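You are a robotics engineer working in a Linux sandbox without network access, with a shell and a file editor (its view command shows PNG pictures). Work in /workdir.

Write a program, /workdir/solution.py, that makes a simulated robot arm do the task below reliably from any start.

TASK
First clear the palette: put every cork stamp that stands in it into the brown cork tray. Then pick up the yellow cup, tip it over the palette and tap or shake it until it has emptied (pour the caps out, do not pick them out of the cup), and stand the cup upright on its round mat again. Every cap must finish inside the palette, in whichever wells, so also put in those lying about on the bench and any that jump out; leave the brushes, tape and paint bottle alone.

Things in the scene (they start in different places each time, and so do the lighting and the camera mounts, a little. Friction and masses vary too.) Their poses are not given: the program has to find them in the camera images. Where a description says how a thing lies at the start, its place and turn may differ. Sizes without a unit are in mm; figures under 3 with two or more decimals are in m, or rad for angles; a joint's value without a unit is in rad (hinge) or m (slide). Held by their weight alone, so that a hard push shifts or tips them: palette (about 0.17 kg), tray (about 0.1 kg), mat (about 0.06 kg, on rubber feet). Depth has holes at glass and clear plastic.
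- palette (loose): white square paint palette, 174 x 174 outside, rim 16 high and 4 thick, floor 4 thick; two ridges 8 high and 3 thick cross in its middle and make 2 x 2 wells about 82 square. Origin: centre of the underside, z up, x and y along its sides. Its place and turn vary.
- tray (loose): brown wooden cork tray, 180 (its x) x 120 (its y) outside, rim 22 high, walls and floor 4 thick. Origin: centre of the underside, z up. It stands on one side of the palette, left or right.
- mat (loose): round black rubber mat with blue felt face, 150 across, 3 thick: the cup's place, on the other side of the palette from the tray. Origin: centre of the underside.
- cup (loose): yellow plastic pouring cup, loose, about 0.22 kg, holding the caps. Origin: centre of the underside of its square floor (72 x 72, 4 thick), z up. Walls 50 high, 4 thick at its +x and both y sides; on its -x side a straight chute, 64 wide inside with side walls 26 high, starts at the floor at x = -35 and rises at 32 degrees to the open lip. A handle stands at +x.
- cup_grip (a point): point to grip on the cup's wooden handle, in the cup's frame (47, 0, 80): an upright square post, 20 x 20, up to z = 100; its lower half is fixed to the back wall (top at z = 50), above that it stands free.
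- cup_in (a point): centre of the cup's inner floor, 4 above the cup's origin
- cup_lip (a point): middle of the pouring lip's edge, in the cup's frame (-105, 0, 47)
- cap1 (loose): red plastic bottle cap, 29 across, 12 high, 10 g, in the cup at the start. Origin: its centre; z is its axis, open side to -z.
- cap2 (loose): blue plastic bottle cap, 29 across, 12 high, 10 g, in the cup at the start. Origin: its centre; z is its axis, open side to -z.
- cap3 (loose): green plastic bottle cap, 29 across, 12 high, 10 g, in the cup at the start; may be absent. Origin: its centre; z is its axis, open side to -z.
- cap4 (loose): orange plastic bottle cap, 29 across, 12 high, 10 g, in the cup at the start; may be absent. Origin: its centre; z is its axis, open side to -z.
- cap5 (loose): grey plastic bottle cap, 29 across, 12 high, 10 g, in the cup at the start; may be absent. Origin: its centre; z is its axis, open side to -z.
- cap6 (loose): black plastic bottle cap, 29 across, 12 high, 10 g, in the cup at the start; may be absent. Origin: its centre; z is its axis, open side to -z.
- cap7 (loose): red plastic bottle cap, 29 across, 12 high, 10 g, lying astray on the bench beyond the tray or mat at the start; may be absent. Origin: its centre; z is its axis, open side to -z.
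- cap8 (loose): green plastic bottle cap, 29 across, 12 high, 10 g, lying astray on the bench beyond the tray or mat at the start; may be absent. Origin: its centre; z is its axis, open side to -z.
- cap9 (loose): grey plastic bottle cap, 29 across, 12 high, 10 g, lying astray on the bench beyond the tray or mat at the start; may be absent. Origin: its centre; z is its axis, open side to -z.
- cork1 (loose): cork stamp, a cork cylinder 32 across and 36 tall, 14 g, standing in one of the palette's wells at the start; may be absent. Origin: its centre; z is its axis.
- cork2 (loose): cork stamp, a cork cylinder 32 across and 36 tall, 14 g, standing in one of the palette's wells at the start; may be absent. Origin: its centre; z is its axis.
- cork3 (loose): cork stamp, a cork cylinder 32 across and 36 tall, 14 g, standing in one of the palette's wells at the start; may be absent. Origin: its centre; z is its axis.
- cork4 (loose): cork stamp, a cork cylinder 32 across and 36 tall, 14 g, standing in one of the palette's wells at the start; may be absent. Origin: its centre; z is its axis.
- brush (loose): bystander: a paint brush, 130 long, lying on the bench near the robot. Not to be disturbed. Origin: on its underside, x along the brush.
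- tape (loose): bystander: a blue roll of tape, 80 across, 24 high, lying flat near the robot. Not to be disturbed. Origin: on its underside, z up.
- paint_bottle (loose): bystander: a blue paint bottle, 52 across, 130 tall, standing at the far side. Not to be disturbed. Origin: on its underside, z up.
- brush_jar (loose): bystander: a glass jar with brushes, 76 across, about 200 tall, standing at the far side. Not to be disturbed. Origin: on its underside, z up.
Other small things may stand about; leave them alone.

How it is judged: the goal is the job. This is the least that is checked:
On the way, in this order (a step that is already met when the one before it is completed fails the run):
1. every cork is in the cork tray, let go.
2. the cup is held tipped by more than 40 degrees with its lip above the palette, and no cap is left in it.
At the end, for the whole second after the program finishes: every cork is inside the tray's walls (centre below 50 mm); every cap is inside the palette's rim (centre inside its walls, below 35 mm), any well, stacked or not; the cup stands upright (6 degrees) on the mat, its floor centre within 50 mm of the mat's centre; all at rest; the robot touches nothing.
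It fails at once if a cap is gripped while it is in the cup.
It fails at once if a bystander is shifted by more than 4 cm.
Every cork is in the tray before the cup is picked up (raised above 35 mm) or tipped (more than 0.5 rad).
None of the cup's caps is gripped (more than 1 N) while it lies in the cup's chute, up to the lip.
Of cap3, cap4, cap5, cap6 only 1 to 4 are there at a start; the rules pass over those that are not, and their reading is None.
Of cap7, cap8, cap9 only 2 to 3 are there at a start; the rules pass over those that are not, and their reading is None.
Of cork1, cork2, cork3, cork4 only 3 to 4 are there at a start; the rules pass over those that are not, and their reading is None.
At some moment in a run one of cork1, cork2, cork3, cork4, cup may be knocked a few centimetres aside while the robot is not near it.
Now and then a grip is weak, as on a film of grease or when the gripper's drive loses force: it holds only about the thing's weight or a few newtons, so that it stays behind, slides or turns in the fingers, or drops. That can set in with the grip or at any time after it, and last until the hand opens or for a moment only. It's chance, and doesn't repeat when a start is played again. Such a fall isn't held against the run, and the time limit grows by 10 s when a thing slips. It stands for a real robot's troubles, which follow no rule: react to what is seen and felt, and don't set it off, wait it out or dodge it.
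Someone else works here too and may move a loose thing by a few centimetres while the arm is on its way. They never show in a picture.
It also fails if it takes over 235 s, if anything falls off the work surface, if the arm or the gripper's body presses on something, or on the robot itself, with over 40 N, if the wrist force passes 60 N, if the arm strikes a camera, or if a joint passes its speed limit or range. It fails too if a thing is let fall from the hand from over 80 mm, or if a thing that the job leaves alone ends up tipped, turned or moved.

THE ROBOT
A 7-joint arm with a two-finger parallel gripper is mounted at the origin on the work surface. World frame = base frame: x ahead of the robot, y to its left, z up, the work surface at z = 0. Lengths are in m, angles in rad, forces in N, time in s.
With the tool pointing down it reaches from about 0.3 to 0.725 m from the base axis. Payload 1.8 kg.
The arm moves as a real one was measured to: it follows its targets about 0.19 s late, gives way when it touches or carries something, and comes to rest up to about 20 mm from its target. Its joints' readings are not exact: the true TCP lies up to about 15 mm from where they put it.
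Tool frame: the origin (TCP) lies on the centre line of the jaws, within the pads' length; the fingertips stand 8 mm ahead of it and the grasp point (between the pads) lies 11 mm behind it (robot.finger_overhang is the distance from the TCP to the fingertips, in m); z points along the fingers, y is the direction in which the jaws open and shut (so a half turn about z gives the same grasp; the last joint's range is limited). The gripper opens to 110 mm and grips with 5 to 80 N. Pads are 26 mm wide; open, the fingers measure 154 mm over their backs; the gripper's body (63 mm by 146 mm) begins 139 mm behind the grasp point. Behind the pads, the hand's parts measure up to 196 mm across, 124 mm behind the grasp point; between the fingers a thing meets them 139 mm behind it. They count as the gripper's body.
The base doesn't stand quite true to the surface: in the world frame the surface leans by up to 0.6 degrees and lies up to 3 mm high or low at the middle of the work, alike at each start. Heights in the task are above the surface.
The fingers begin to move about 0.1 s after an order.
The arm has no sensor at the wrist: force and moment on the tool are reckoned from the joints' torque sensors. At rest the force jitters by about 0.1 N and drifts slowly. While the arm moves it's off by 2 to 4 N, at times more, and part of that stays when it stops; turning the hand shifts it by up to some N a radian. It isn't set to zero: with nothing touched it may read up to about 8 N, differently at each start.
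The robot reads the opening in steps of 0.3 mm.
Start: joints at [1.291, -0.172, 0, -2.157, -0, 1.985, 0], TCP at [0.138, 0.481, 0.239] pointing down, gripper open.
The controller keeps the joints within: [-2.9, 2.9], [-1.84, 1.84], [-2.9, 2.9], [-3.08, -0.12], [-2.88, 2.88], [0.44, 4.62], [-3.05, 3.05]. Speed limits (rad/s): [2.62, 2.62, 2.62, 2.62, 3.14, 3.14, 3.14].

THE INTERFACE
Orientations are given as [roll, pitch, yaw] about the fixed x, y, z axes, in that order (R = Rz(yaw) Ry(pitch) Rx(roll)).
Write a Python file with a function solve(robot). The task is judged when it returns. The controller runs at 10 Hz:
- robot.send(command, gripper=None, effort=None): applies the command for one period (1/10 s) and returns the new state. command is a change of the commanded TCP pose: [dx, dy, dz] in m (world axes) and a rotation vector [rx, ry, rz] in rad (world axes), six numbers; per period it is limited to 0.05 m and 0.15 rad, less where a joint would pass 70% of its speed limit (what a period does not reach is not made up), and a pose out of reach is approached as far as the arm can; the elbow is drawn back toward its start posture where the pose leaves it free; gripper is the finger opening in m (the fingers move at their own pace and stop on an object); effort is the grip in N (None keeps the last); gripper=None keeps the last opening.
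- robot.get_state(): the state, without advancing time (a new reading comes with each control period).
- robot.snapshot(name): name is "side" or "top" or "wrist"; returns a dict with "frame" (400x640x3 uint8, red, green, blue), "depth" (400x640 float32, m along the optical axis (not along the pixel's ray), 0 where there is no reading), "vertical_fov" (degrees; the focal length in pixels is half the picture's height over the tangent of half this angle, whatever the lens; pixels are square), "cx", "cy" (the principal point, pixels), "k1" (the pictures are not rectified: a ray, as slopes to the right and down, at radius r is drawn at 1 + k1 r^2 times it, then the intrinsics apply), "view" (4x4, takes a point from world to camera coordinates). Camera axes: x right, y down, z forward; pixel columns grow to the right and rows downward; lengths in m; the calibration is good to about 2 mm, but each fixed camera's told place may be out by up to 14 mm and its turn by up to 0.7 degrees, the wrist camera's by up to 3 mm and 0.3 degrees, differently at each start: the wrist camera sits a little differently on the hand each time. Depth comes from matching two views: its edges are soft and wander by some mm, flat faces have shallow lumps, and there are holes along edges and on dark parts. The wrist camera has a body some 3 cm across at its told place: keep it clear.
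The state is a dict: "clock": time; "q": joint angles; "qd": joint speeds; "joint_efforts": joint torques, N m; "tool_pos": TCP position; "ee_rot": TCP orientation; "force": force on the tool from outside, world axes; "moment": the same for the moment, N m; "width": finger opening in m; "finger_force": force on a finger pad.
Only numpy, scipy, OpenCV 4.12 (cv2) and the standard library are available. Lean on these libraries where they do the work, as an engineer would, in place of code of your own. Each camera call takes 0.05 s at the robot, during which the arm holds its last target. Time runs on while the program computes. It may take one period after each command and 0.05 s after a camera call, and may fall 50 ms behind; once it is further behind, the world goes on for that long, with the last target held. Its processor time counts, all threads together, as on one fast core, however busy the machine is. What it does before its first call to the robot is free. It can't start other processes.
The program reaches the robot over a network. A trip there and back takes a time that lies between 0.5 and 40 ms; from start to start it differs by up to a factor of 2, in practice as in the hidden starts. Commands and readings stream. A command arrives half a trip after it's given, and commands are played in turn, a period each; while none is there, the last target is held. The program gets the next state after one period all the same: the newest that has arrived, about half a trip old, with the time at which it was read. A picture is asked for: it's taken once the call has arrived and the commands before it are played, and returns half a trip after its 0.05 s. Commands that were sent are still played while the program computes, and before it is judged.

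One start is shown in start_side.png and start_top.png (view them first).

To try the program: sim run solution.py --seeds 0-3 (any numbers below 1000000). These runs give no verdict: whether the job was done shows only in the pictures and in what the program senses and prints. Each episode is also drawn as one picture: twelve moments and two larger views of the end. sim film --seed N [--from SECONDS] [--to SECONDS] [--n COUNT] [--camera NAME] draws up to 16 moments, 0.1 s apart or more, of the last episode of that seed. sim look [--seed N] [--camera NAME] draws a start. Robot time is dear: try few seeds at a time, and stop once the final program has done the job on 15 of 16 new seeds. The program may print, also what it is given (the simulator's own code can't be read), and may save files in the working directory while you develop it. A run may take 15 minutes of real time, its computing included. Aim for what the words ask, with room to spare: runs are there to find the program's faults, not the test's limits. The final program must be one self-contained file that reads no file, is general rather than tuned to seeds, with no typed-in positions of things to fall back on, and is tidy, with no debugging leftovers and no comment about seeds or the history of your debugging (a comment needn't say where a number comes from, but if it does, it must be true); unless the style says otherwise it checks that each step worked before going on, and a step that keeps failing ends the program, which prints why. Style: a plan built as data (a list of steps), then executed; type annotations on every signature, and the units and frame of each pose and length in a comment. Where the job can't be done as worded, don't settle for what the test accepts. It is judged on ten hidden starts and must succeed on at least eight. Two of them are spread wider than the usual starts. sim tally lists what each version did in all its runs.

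View /workdir/start_side.png

View /workdir/start_top.png

```bash
cd /workdir; ls -la; sim --help; nproc; python3 -V; python3 -c "import matplotlib"
```

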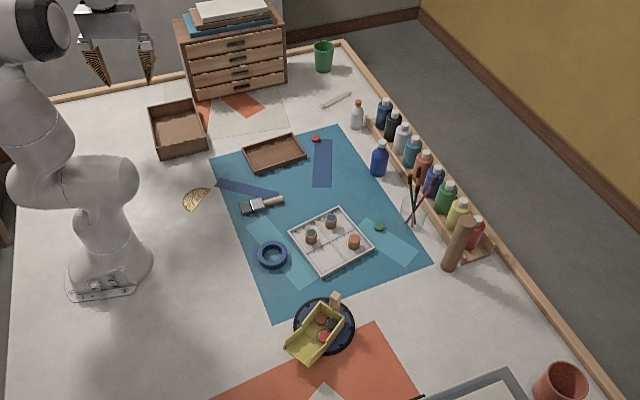

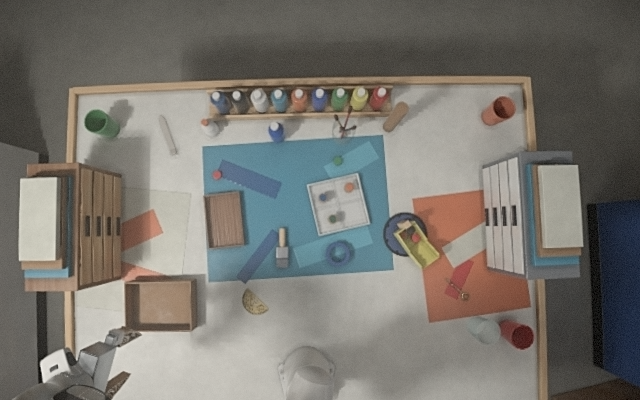

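```text
total 732
drwxr-xr-x  3 agent agent   4096 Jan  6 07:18 .
drwxr-xr-x 23 root  root    4096 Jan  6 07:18 ..
drwxr-xr-x  2 agent agent   4096 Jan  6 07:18 pics
-rw-r--r--  1 agent agent 372369 Jan  1  1970 start_side.png
-rw-r--r--  1 agent agent 361726 Jan  1  1970 start_top.png
usage: sim [-h] {run,look,film,tally} ...

positional arguments:
  {run,look,film,tally}

options:
  -h, --help            show this help message and exit
4
Python 3.13.15
Traceback (most recent call last):
  File "<string>", line 1, in <module>
    import matplotlib
ModuleNotFoundError: No module named 'matplotlib'
```

```bash
cd /workdir; for c in run look film tally; do sim $c --help; done; ls pics; python3 -c "import numpy,scipy,cv2;print(numpy.__version__,scipy.__version__,cv2.__version__)"
```

```text
usage: sim run [-h] [--seeds SEEDS] [--film] program

positional arguments:
  program

options:
  -h, --help     show this help message and exit
  --seeds SEEDS
  --film
usage: sim look [-h] [--seed SEED] [--camera CAMERA]

options:
  -h, --help       show this help message and exit
  --seed SEED
  --camera CAMERA
usage: sim film [-h] [--seed SEED] [--from START] [--to STOP] [--n N]
                [--camera CAMERA]

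options:
  -h, --help       show this help message and exit
  --seed SEED
  --from START
  --to STOP
  --n N
  --camera CAMERA
usage: sim tally [-h] [program]

positional arguments:
  program

options:
  -h, --help  show this help message and exit
2.3.5 1.16.1 4.12.0
```

```bash
cd /workdir; for s in 1 2 3 4; do sim look --seed $s --camera top; done; sim look --seed 0 --camera wrist; ls pics
```

```bash
cd /workdir; mkdir -p data; cat > probe.py <<'E'
import numpy as np, pickle, time, os
from scipy.spatial.transform import Rotation as Ro
def solve(robot):
    s=robot.get_state(); print(s, robot.finger_overhang, [a for a in dir(robot) if not a.startswith('_')])
    out={}
    for n in ('top','side','wrist'):
        out[n]=robot.snapshot(n)
        print(n,{k:v for k,v in out[n].items() if k not in('frame','depth')})
    out['s']=s
    p=np.array(s['tool_pos']); R=Ro.from_euler('xyz',s['ee_rot'])
    log=[]
    def go(pt,yaw,T):
        nonlocal p,R
        Rt=Ro.from_euler('xyz',[np.pi,0,yaw]); rv=(Rt*R.inv()).as_rotvec(); d=np.array(pt)-p
        n=int(T*10); u=np.linspace(0,1,n+1); u=u*u*(3-2*u)
        for k in np.diff(u):
            log.append(robot.send(list(d*k)+list(rv*k)))
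        for k in range(10): log.append(robot.send([0]*6))
        p=np.array(pt);R=Rt
        s=log[-1]; print(pt,yaw,np.round(s['tool_pos']-p,4),np.round(s['ee_rot'],3),np.round(s['q'],2),np.round(s['force'],1))
    for i,(pt,yaw) in enumerate([([.42,.25,.3],0.3),([.45,0,.3],0),([.42,-.25,.3],0)]):
        go(pt,yaw,2.5)
        out['w%d'%i]=robot.snapshot('wrist'); out['s%d'%i]=robot.get_state()
        out['t%d'%i]=robot.snapshot('top');out['d%d'%i]=robot.snapshot('side')
    out['log']=log
    i=len(os.listdir('/workdir/data'))
    pickle.dump(out,open('/workdir/data/p%d.pkl'%i,'wb'))
E
time sim run probe.py --seeds 0; ls data pics
```

```text
picture: /workdir/pics/look_1.png
picture: /workdir/pics/look_2.png
picture: /workdir/pics/look_3.png
picture: /workdir/pics/look_4.png
picture: /workdir/pics/look_5.png
look_1.png
look_2.png
look_3.png
look_4.png
look_5.png
```

```text
seed 0: ran (12.59 s)
  peaks (forces smoothed over 0.04 s; joint_speed as a share of its limit): {'wrist_N': 0.64, 'joint_speed': 0.12}
  printed:
    {'clock': 0.0, 'q': array([ 1.29099723e+00, -1.70678775e-01,  5.61481723e-06, -2.16380038e+00,
           -5.49566479e-06,  1.98471236e+00,  5.37639098e-06]), 'qd': array([-8.87430804e-04, -3.77753529e-04, -6.22347154e-04, -3.32529557e-04,
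            4.43877569e-04,  1.43016420e-03,  9.68903631e-05]), 'joint_efforts': array([  0.48466838, -29.82445154,   0.24110482,  27.07905493,
             1.12489889,   2.51226828,  -0.07883941]), 'tool_pos': array([0.13720749, 0.47751859, 0.2352497 ]), 'ee_rot': array([3.14158664, 0.00840925, 1.29099959]), 'force': array([ 1.89708082,  2.47689339, -4.07420599]), 'moment': array([ 0.3230731 , -0.50962205, -0.16055469]), 'finger_force': 0.0, 'width': 0.110495} 0.008 ['PlanningError', 'finger_overhang', 'get_state', 'send', 'snapshot']
    top {'vertical_fov': 56.66019447599274, 'cx': 315.87218968025513, 'cy': 202.92374234829273, 'k1': -0.07083047155823152, 'view': array([[-1.30257637e-02, -9.99914905e-01,  7.15248102e-04,
            -4.30555687e-02],
           [-9.97056541e-01,  1.29344717e-02, -7.55708527e-02,
             5.49016964e-01],
           [ 7.55551707e-02, -1.69751087e-03, -9.97140178e-01,
             1.17990303e+00],
           [ 0.00000000e+00,  0.00000000e+00,  0.00000000e+00,
             1.00000000e+00]])}
    side {'vertical_fov': 48.139368935873335, 'cx': 310.5175479835329, 'cy': 204.1399551619941, 'k1': 0.012509029784297727, 'view': array([[ 0.91965694, -0.39259138, -0.01015485, -0.51068142],
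           [-0.30862205, -0.70648226, -0.636895  ,  0.17818935],
           [ 0.24286527,  0.58885892, -0.77088367,  1.16878719],
           [ 0.        ,  0.        ,  0.        ,  1.        ]])}
    wrist {'vertical_fov': 70.07155091526982, 'cx': 319.76320458092914, 'cy': 195.01541915603485, 'k1': -0.04908559595696864, 'view': array([[ 0.96112886, -0.27609733,  0.00125621, -0.01575747],
           [-0.26695498, -0.92812265,  0.25946749,  0.44521815],
           [-0.07047237, -0.24971704, -0.96575103,  0.58456183],
           [ 0.        ,  0.        ,  0.        ,  1.        ]])}
    [0.42, 0.25, 0.3] 0.3 [-0.001  -0.0011 -0.0043] [ 3.136 -0.013  0.31 ] [ 0.73 -0.25 -0.17 -2.09 -0.05  1.86  0.27] [ 4.8  0.2 -4.8]
    [0.45, 0, 0.3] 0 [ 0.0022 -0.0003 -0.0011] [ 3.125 -0.004 -0.013] [ 0.22 -0.35 -0.18 -2.18 -0.08  1.83  0.08] [ 5.5 -1.1 -4.8]
    [0.42, -0.25, 0.3] 0 [-0.0081  0.0049 -0.0035] [ 3.133  0.01  -0.012] [-0.29 -0.26 -0.21 -2.09 -0.07  1.83 -0.47] [ 5.8 -1.3 -4.1]
seed 0 drawn, picture: /workdir/pics/film_1_0.png
1 run
data:
p0.pkl

pics:
film_1_0.png
look_1.png
look_2.png
look_3.png
look_4.png
look_5.png

real	0m18.006s
user	0m0.029s
sys	0m0.004s
```

```bash
cd /workdir; cat > v.py <<'E'
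import pickle,cv2,numpy as np
d=pickle.load(open('data/p0.pkl','rb'))
ims=[cv2.imread('pics/look_%d.png'%i) for i in range(1,5)]
print(ims[0].shape)
cv2.imwrite('a.png',np.vstack([np.hstack(ims[:2]),np.hstack(ims[2:])]))
rows=[]
for k in ['w0','w1','w2','top']:
    s=d[k]; D=s['depth']; 
    h,w=D.shape; f=200/np.tan(np.radians(s['vertical_fov']/2))
    u,v=np.meshgrid(np.arange(w),np.arange(h)); x=(u-s['cx'])/f;y=(v-s['cy'])/f
    a,b=x,y
    for _ in range(8): g=1+s['k1']*(a*a+b*b); a,b=x/g,y/g
    P=np.stack([a*D,b*D,D],-1); T=np.linalg.inv(s['view']); W=P@T[:3,:3].T+T[:3,3]
    z=cv2.applyColorMap(np.clip((W[...,2]+.015)/.075*255,0,255).astype('u1'),cv2.COLORMAP_TURBO); z[D==0]=0
    rows.append(np.hstack([s['frame'][...,::-1],z]))
cv2.imwrite('b.png',np.vstack(rows))
from scipy.spatial.transform import Rotation as Ro
for i in range(3):
    s=d['s%d'%i];T=np.eye(4);T[:3,:3]=Ro.from_euler('xyz',s['ee_rot']).as_matrix();T[:3,3]=s['tool_pos']
    print(np.round(np.linalg.inv(T)@np.linalg.inv(d['w%d'%i]['view']),4))
E
python3 v.py
```

View /workdir/a.png

View /workdir/b.png

View /workdir/pics/film_1_0.png

```text
(400, 640, 3)
[[ 3.000e-04 -9.679e-01 -2.515e-01  8.300e-02]
 [ 1.000e+00  2.000e-04  6.000e-04  1.510e-02]
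 [-5.000e-04 -2.515e-01  9.679e-01 -2.145e-01]
 [ 0.000e+00  0.000e+00  0.000e+00  1.000e+00]]
[[-0.000e+00 -9.679e-01 -2.514e-01  8.310e-02]
 [ 1.000e+00 -2.000e-04  7.000e-04  1.510e-02]
 [-7.000e-04 -2.514e-01  9.679e-01 -2.145e-01]
 [ 0.000e+00  0.000e+00  0.000e+00  1.000e+00]]
[[ 1.000e-04 -9.679e-01 -2.513e-01  8.300e-02]
 [ 1.000e+00 -3.000e-04  1.200e-03  1.520e-02]
 [-1.200e-03 -2.513e-01  9.679e-01 -2.145e-01]
 [ 0.000e+00  0.000e+00  0.000e+00  1.000e+00]]
```

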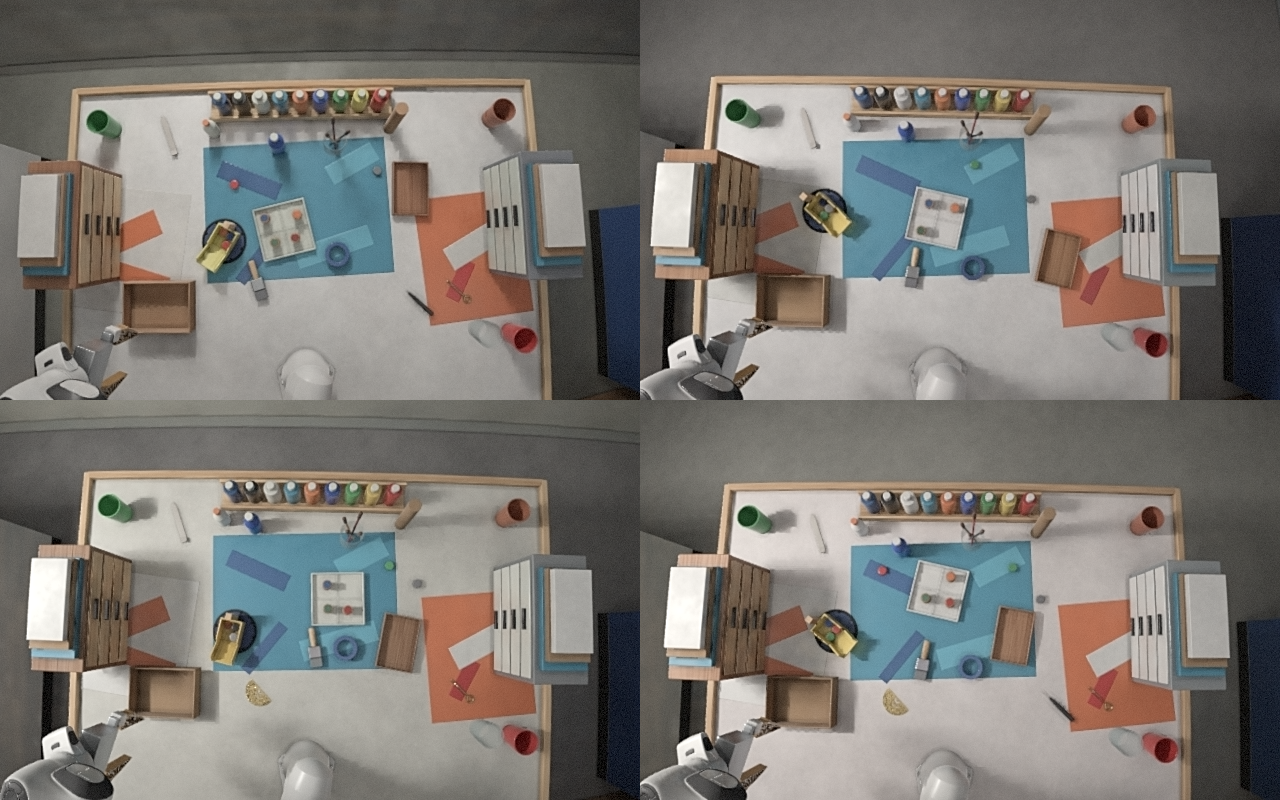

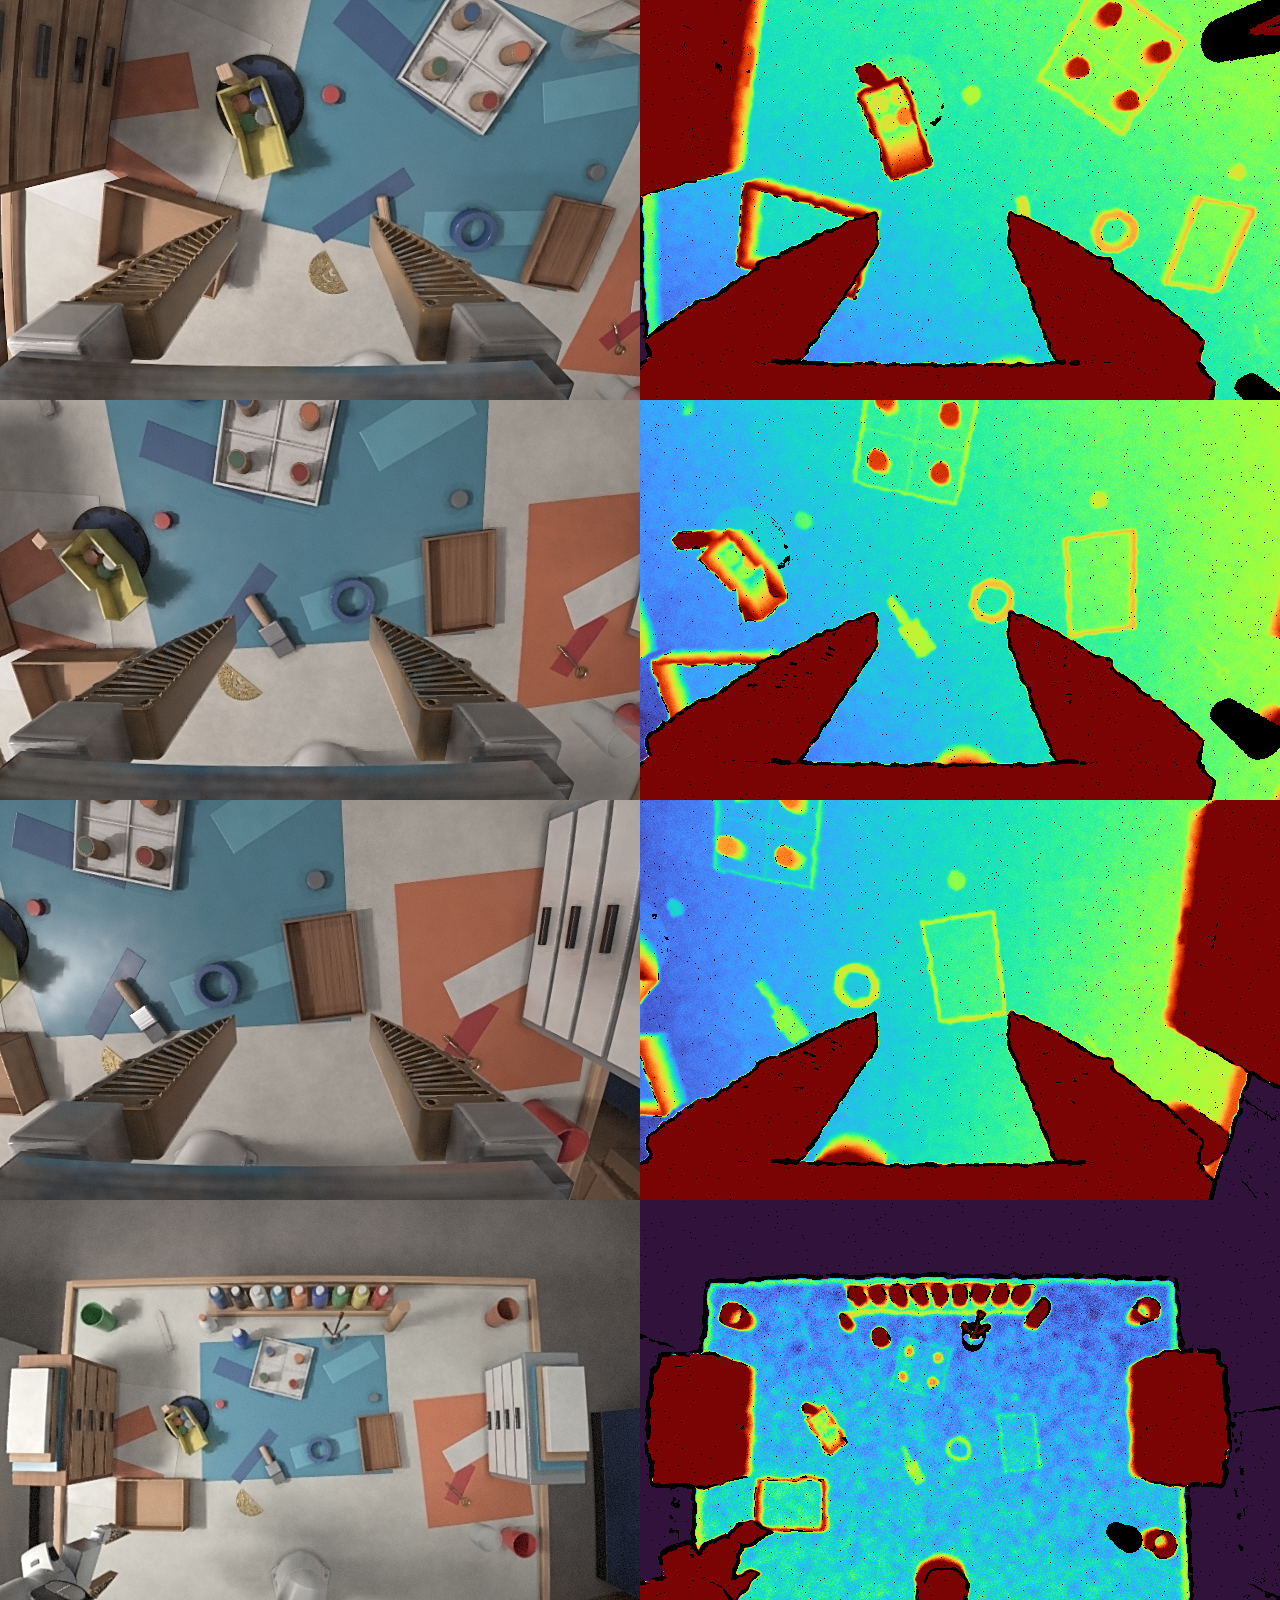

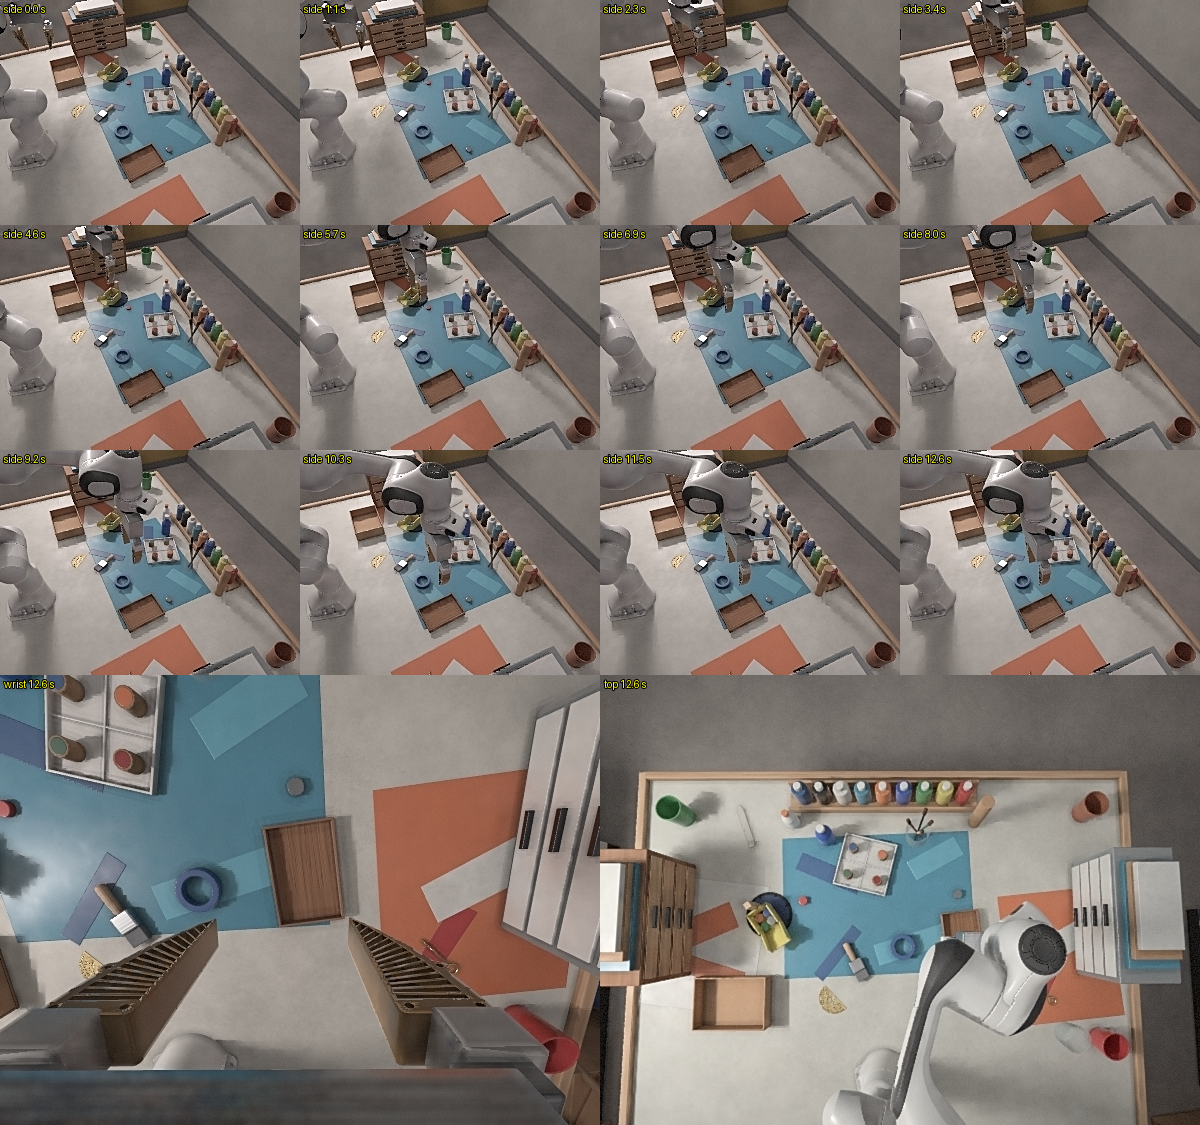

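```bash
cd /workdir; cat > lib.py <<'E'
import pickle,cv2,numpy as np
from scipy.spatial.transform import Rotation as Ro
np.set_printoptions(precision=4,suppress=True,linewidth=170)
def cam(s):
    D=s['depth'];h,w=D.shape; f=200/np.tan(np.radians(s['vertical_fov']/2))
    u,v=np.meshgrid(np.arange(w),np.arange(h)); x=(u-s['cx'])/f;y=(v-s['cy'])/f
    a,b=x,y
    for _ in range(8): g=1+s['k1']*(a*a+b*b); a,b=x/g,y/g
    return np.stack([a*D,b*D,D],-1)
def world(s):
    T=np.linalg.inv(s['view']); return cam(s)@T[:3,:3].T+T[:3,3]
def plane(W,D):
    P=W[(D>0)&(abs(W[...,2])<.04)]
    A=np.c_[P[:,:2]-[.5,0],np.ones(len(P))]; m=np.ones(len(P),bool)
    for t in (.015,.008,.004,.003,.003):
        c=np.linalg.lstsq(A[m],P[m,2],rcond=None)[0]; r=P[:,2]-A@c; m=abs(r)<t
    return c,r[m].std()
def tool(s):
    T=np.eye(4);T[:3,:3]=Ro.from_euler('xyz',s['ee_rot']).as_matrix();T[:3,3]=s['tool_pos'];return T
E
cat > v.py <<'E'
from lib import *
d=pickle.load(open('data/p0.pkl','rb'))
rows=[]
for k in ['w0','w1','w2','top','side']:
    s=d[k];W=world(s);c,sd=plane(W,s['depth']);print(k,c,sd)
    h=W[...,2]-(W[...,0]-.5)*c[0]-W[...,1]*c[1]-c[2]
    z=cv2.applyColorMap(np.clip((h+.006)/.024*255,0,255).astype('u1'),cv2.COLORMAP_TURBO); z[s['depth']==0]=0
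    rows.append(z)
W=world(d['w1']);T=np.linalg.inv(tool(d['s1']));P=W@T[:3,:3].T+T[:3,3]
m=(d['w1']['depth']>0)&(P[...,2]<.05);Q=P[m]
for z in np.arange(.012,-.16,-.008):
    for sg in(-1,1):
        q=Q[(abs(Q[:,2]-z)<.004)&(Q[:,1]*sg>0)]
        if len(q)>3: print('%.3f'%z,len(q),np.percentile(q[:,0],[2,98]),np.percentile(q[:,1],[2,98]),end=' | ')
    print()
rows.append(cv2.resize(d['w1']['frame'][100:300,20:340,::-1],None,fx=2,fy=2))
cv2.imwrite('b.png',np.vstack([np.hstack(rows[i:i+2]) for i in (0,2,4)]))
for s in d['log'][35:72]: print(round(s['clock'],2),s['tool_pos'],s['force'])
from scipy.spatial.transform import Rotation as Ro
def fk(q):
    a=[0,0,0,.0825,-.0825,0,.088];dd=[.333,0,.316,0,.384,0,0];al=np.array([0,-1,1,1,-1,1,1])*np.pi/2
    T=np.eye(4)
    for i in range(7):
        ca,sa,c,s=np.cos(al[i]),np.sin(al[i]),np.cos(q[i]),np.sin(q[i])
        T=T@np.array([[c,-s,0,a[i]],[s*ca,c*ca,-sa,-sa*dd[i]],[s*sa,c*sa,ca,ca*dd[i]],[0,0,0,1]])
    return T
for i in range(3): print(np.linalg.inv(fk(d['s%d'%i]['q']))@tool(d['s%d'%i]))
E
python3 v.py
for s in 5 6 7 8 9 10 11 12 13 14 15 16; do sim look --seed $s --camera top >/dev/null; done
python3 -c "
import cv2,numpy as np
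I=[cv2.imread('pics/look_%d.png'%i)[60:350,70:570] for i in range(6,18)]
cv2.imwrite('a.png',np.vstack([np.hstack(I[i:i+3]) for i in range(0,12,3)]))"
```

View /workdir/a.png

View /workdir/b.png

```text
w0 [ 0.0205 -0.0089  0.0142] 0.0011559126752421702
w1 [ 0.0106 -0.0209  0.01  ] 0.0011571358963962787
w2 [-0.0044 -0.0265  0.0027] 0.0011385877759152794
top [-0.0112  0.0033  0.0023] 0.0016337995836675603
side [-0.0178  0.0072 -0.0056] 0.001625854671669389
0.012 16 [-0.0495  0.0065] [-0.1156 -0.0564] | 0.012 16 [-0.0874  0.0078] [0.0578 0.212 ] | 
0.004 49 [-0.1459  0.0088] [-0.3049 -0.0542] | 0.004 39 [-0.1169  0.0092] [0.0564 0.2031] | 
-0.004 104 [-0.0177  0.0101] [-0.0894 -0.0532] | -0.004 70 [-0.1082  0.0108] [0.0556 0.1036] | 
-0.012 179 [-0.0239  0.0101] [-0.1025 -0.0532] | -0.012 129 [-0.0246  0.0112] [0.0553 0.1063] | 
-0.020 213 [-0.0288  0.0102] [-0.097  -0.0527] | -0.020 164 [-0.0172  0.0111] [0.0555 0.0965] | 
-0.028 226 [-0.0151  0.0101] [-0.0866 -0.0527] | -0.028 197 [-0.0491  0.0112] [0.0554 0.1024] | 
-0.036 289 [-0.0216  0.0104] [-0.0986 -0.0529] | -0.036 249 [-0.0288  0.0109] [0.0552 0.1053] | 
-0.044 366 [-0.0271  0.0105] [-0.0896 -0.053 ] | -0.044 308 [-0.0169  0.0113] [0.0552 0.0931] | 
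-0.052 405 [-0.0165  0.0103] [-0.0906 -0.0531] | -0.052 359 [-0.0181  0.011 ] [0.0556 0.0967] | 
-0.060 471 [-0.0163  0.0105] [-0.0879 -0.0528] | -0.060 422 [-0.0171  0.0109] [0.0557 0.099 ] | 
-0.068 546 [-0.0154  0.0106] [-0.0922 -0.0528] | -0.068 488 [-0.0158  0.0109] [0.0556 0.0937] | 
-0.076 732 [-0.0159  0.0106] [-0.094  -0.0528] | -0.076 631 [-0.0161  0.011 ] [0.0558 0.0952] | 
-0.084 845 [-0.0158  0.0106] [-0.0952 -0.0527] | -0.084 766 [-0.0151  0.011 ] [0.0558 0.0952] | 
-0.092 985 [-0.016   0.0108] [-0.094  -0.0526] | -0.092 863 [-0.0158  0.0111] [0.0558 0.0983] | 
-0.100 1107 [-0.0176  0.0107] [-0.0938 -0.0528] | -0.100 1030 [-0.0142  0.0113] [0.0557 0.0993] | 
-0.108 1392 [-0.0166  0.0107] [-0.0928 -0.0528] | -0.108 1250 [-0.0156  0.0115] [0.056  0.0962] | 
-0.116 2744 [-0.0142  0.0121] [-0.0908 -0.0532] | -0.116 2681 [-0.014   0.0125] [0.0561 0.0941] | 
-0.124 1634 [-0.0102  0.0126] [-0.0938 -0.0644] | -0.124 1535 [-0.0089  0.0129] [0.0676 0.0974] | 
-0.132 1713 [-0.003   0.0129] [-0.0947 -0.0607] | -0.132 1614 [-0.0022  0.0131] [0.0659 0.0992] | 
-0.140 1749 [0.0053 0.0126] [-0.093 -0.058] | -0.140 1940 [0.0047 0.0127] [0.0536 0.0967] | 
-0.148 239 [0.0094 0.0178] [-0.0864 -0.0019] | -0.148 674 [0.0025 0.0179] [0.0083 0.094 ] | 
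-0.156 3310 [0.019 0.023] [-0.0683 -0.0012] | -0.156 3995 [0.0152 0.0231] [0.0014 0.0787] | 
3.99 [0.4193 0.2483 0.2956] [ 4.6956  0.1961 -4.6611]
4.09 [0.4195 0.248  0.2956] [ 4.608   0.5689 -4.6944]
4.19 [0.42   0.2468 0.2956] [ 4.5567  0.7178 -4.7896]
4.29 [0.421  0.2441 0.2956] [ 5.2514  0.481  -4.8953]
4.39 [0.4228 0.2397 0.2954] [ 4.3662  0.1176 -5.4767]
4.49 [0.4252 0.2336 0.2952] [ 5.3323  0.0486 -4.1607]
4.59 [0.428  0.2262 0.2952] [ 4.9324  0.025  -4.5573]
4.69 [0.4306 0.2175 0.2957] [ 5.0605  0.4344 -4.3495]
4.79 [0.4326 0.2074 0.2962] [ 4.5772  0.1114 -5.0629]
4.89 [0.4341 0.1958 0.2967] [ 5.2207  0.521  -4.9766]
4.99 [0.4355 0.183  0.297 ] [ 4.9509 -0.3406 -4.6791]
5.09 [0.4369 0.1693 0.2973] [ 5.1252 -0.4819 -4.5837]
5.19 [0.4384 0.1546 0.2974] [ 4.5618 -1.6224 -3.4418]
5.29 [0.4401 0.1395 0.2975] [ 5.5969 -0.5055 -4.5045]
5.39 [0.4418 0.1244 0.2976] [ 5.8316 -0.53   -4.3314]
5.49 [0.4434 0.1093 0.2976] [ 5.7534 -1.4027 -4.7803]
5.59 [0.445  0.0946 0.2975] [ 4.5766 -1.0822 -4.5668]
5.69 [0.4466 0.0805 0.2975] [ 5.228  -2.0348 -4.9615]
5.79 [0.448  0.067  0.2975] [ 5.6753 -0.8719 -4.814 ]
5.89 [0.4493 0.0544 0.2975] [ 6.1538 -1.6841 -4.7121]
5.99 [0.4505 0.043  0.2974] [ 5.6451 -0.7645 -4.226 ]
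6.09 [0.4514 0.0328 0.2973] [ 5.6777 -0.7768 -5.9374]
6.19 [0.4519 0.0241 0.2973] [ 6.0689 -1.962  -4.7191]
6.29 [0.4523 0.0168 0.2973] [ 5.9323 -1.3958 -4.8225]
6.39 [0.4524 0.011  0.2973] [ 6.1595 -1.8478 -4.4313]
6.49 [0.4525 0.0069 0.2973] [ 5.5421 -1.6072 -4.0618]
6.59 [0.4526 0.0044 0.2974] [ 5.4204 -1.5122 -4.2645]
6.69 [0.4526 0.0034 0.2977] [ 5.4243 -1.0002 -4.2865]
6.79 [0.4526 0.0032 0.298 ] [ 5.1278 -0.8368 -4.4265]
6.89 [0.4526 0.0031 0.2983] [ 5.0729 -0.6214 -4.3941]
6.99 [0.4526 0.0026 0.2986] [ 5.0034 -0.6172 -4.5726]
7.09 [0.4525 0.0019 0.2987] [ 4.7014 -0.6444 -4.7215]
7.19 [0.4524 0.0011 0.2988] [ 5.169  -0.5159 -4.4453]
7.29 [0.4523 0.0003 0.2988] [ 5.3261 -0.6776 -4.8385]
7.39 [ 0.4522 -0.0003  0.2989] [ 5.5409 -1.0903 -4.7723]
7.69 [ 0.4519 -0.0007  0.299 ] [ 6.1967 -0.8719 -4.9738]
7.79 [ 0.4519 -0.0009  0.299 ] [ 6.2006 -0.6079 -5.1021]
[[ 1.      0.     -0.     -0.    ]
 [-0.      1.     -0.     -0.    ]
 [ 0.      0.      1.      0.3403]
 [ 0.      0.      0.      1.    ]]
[[ 1.      0.     -0.     -0.    ]
 [-0.      1.     -0.     -0.    ]
 [ 0.      0.      1.      0.3403]
 [ 0.      0.      0.      1.    ]]
[[ 1.      0.      0.      0.    ]
 [-0.      1.     -0.     -0.    ]
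 [-0.      0.      1.      0.3403]
 [ 0.      0.      0.      1.    ]]
```

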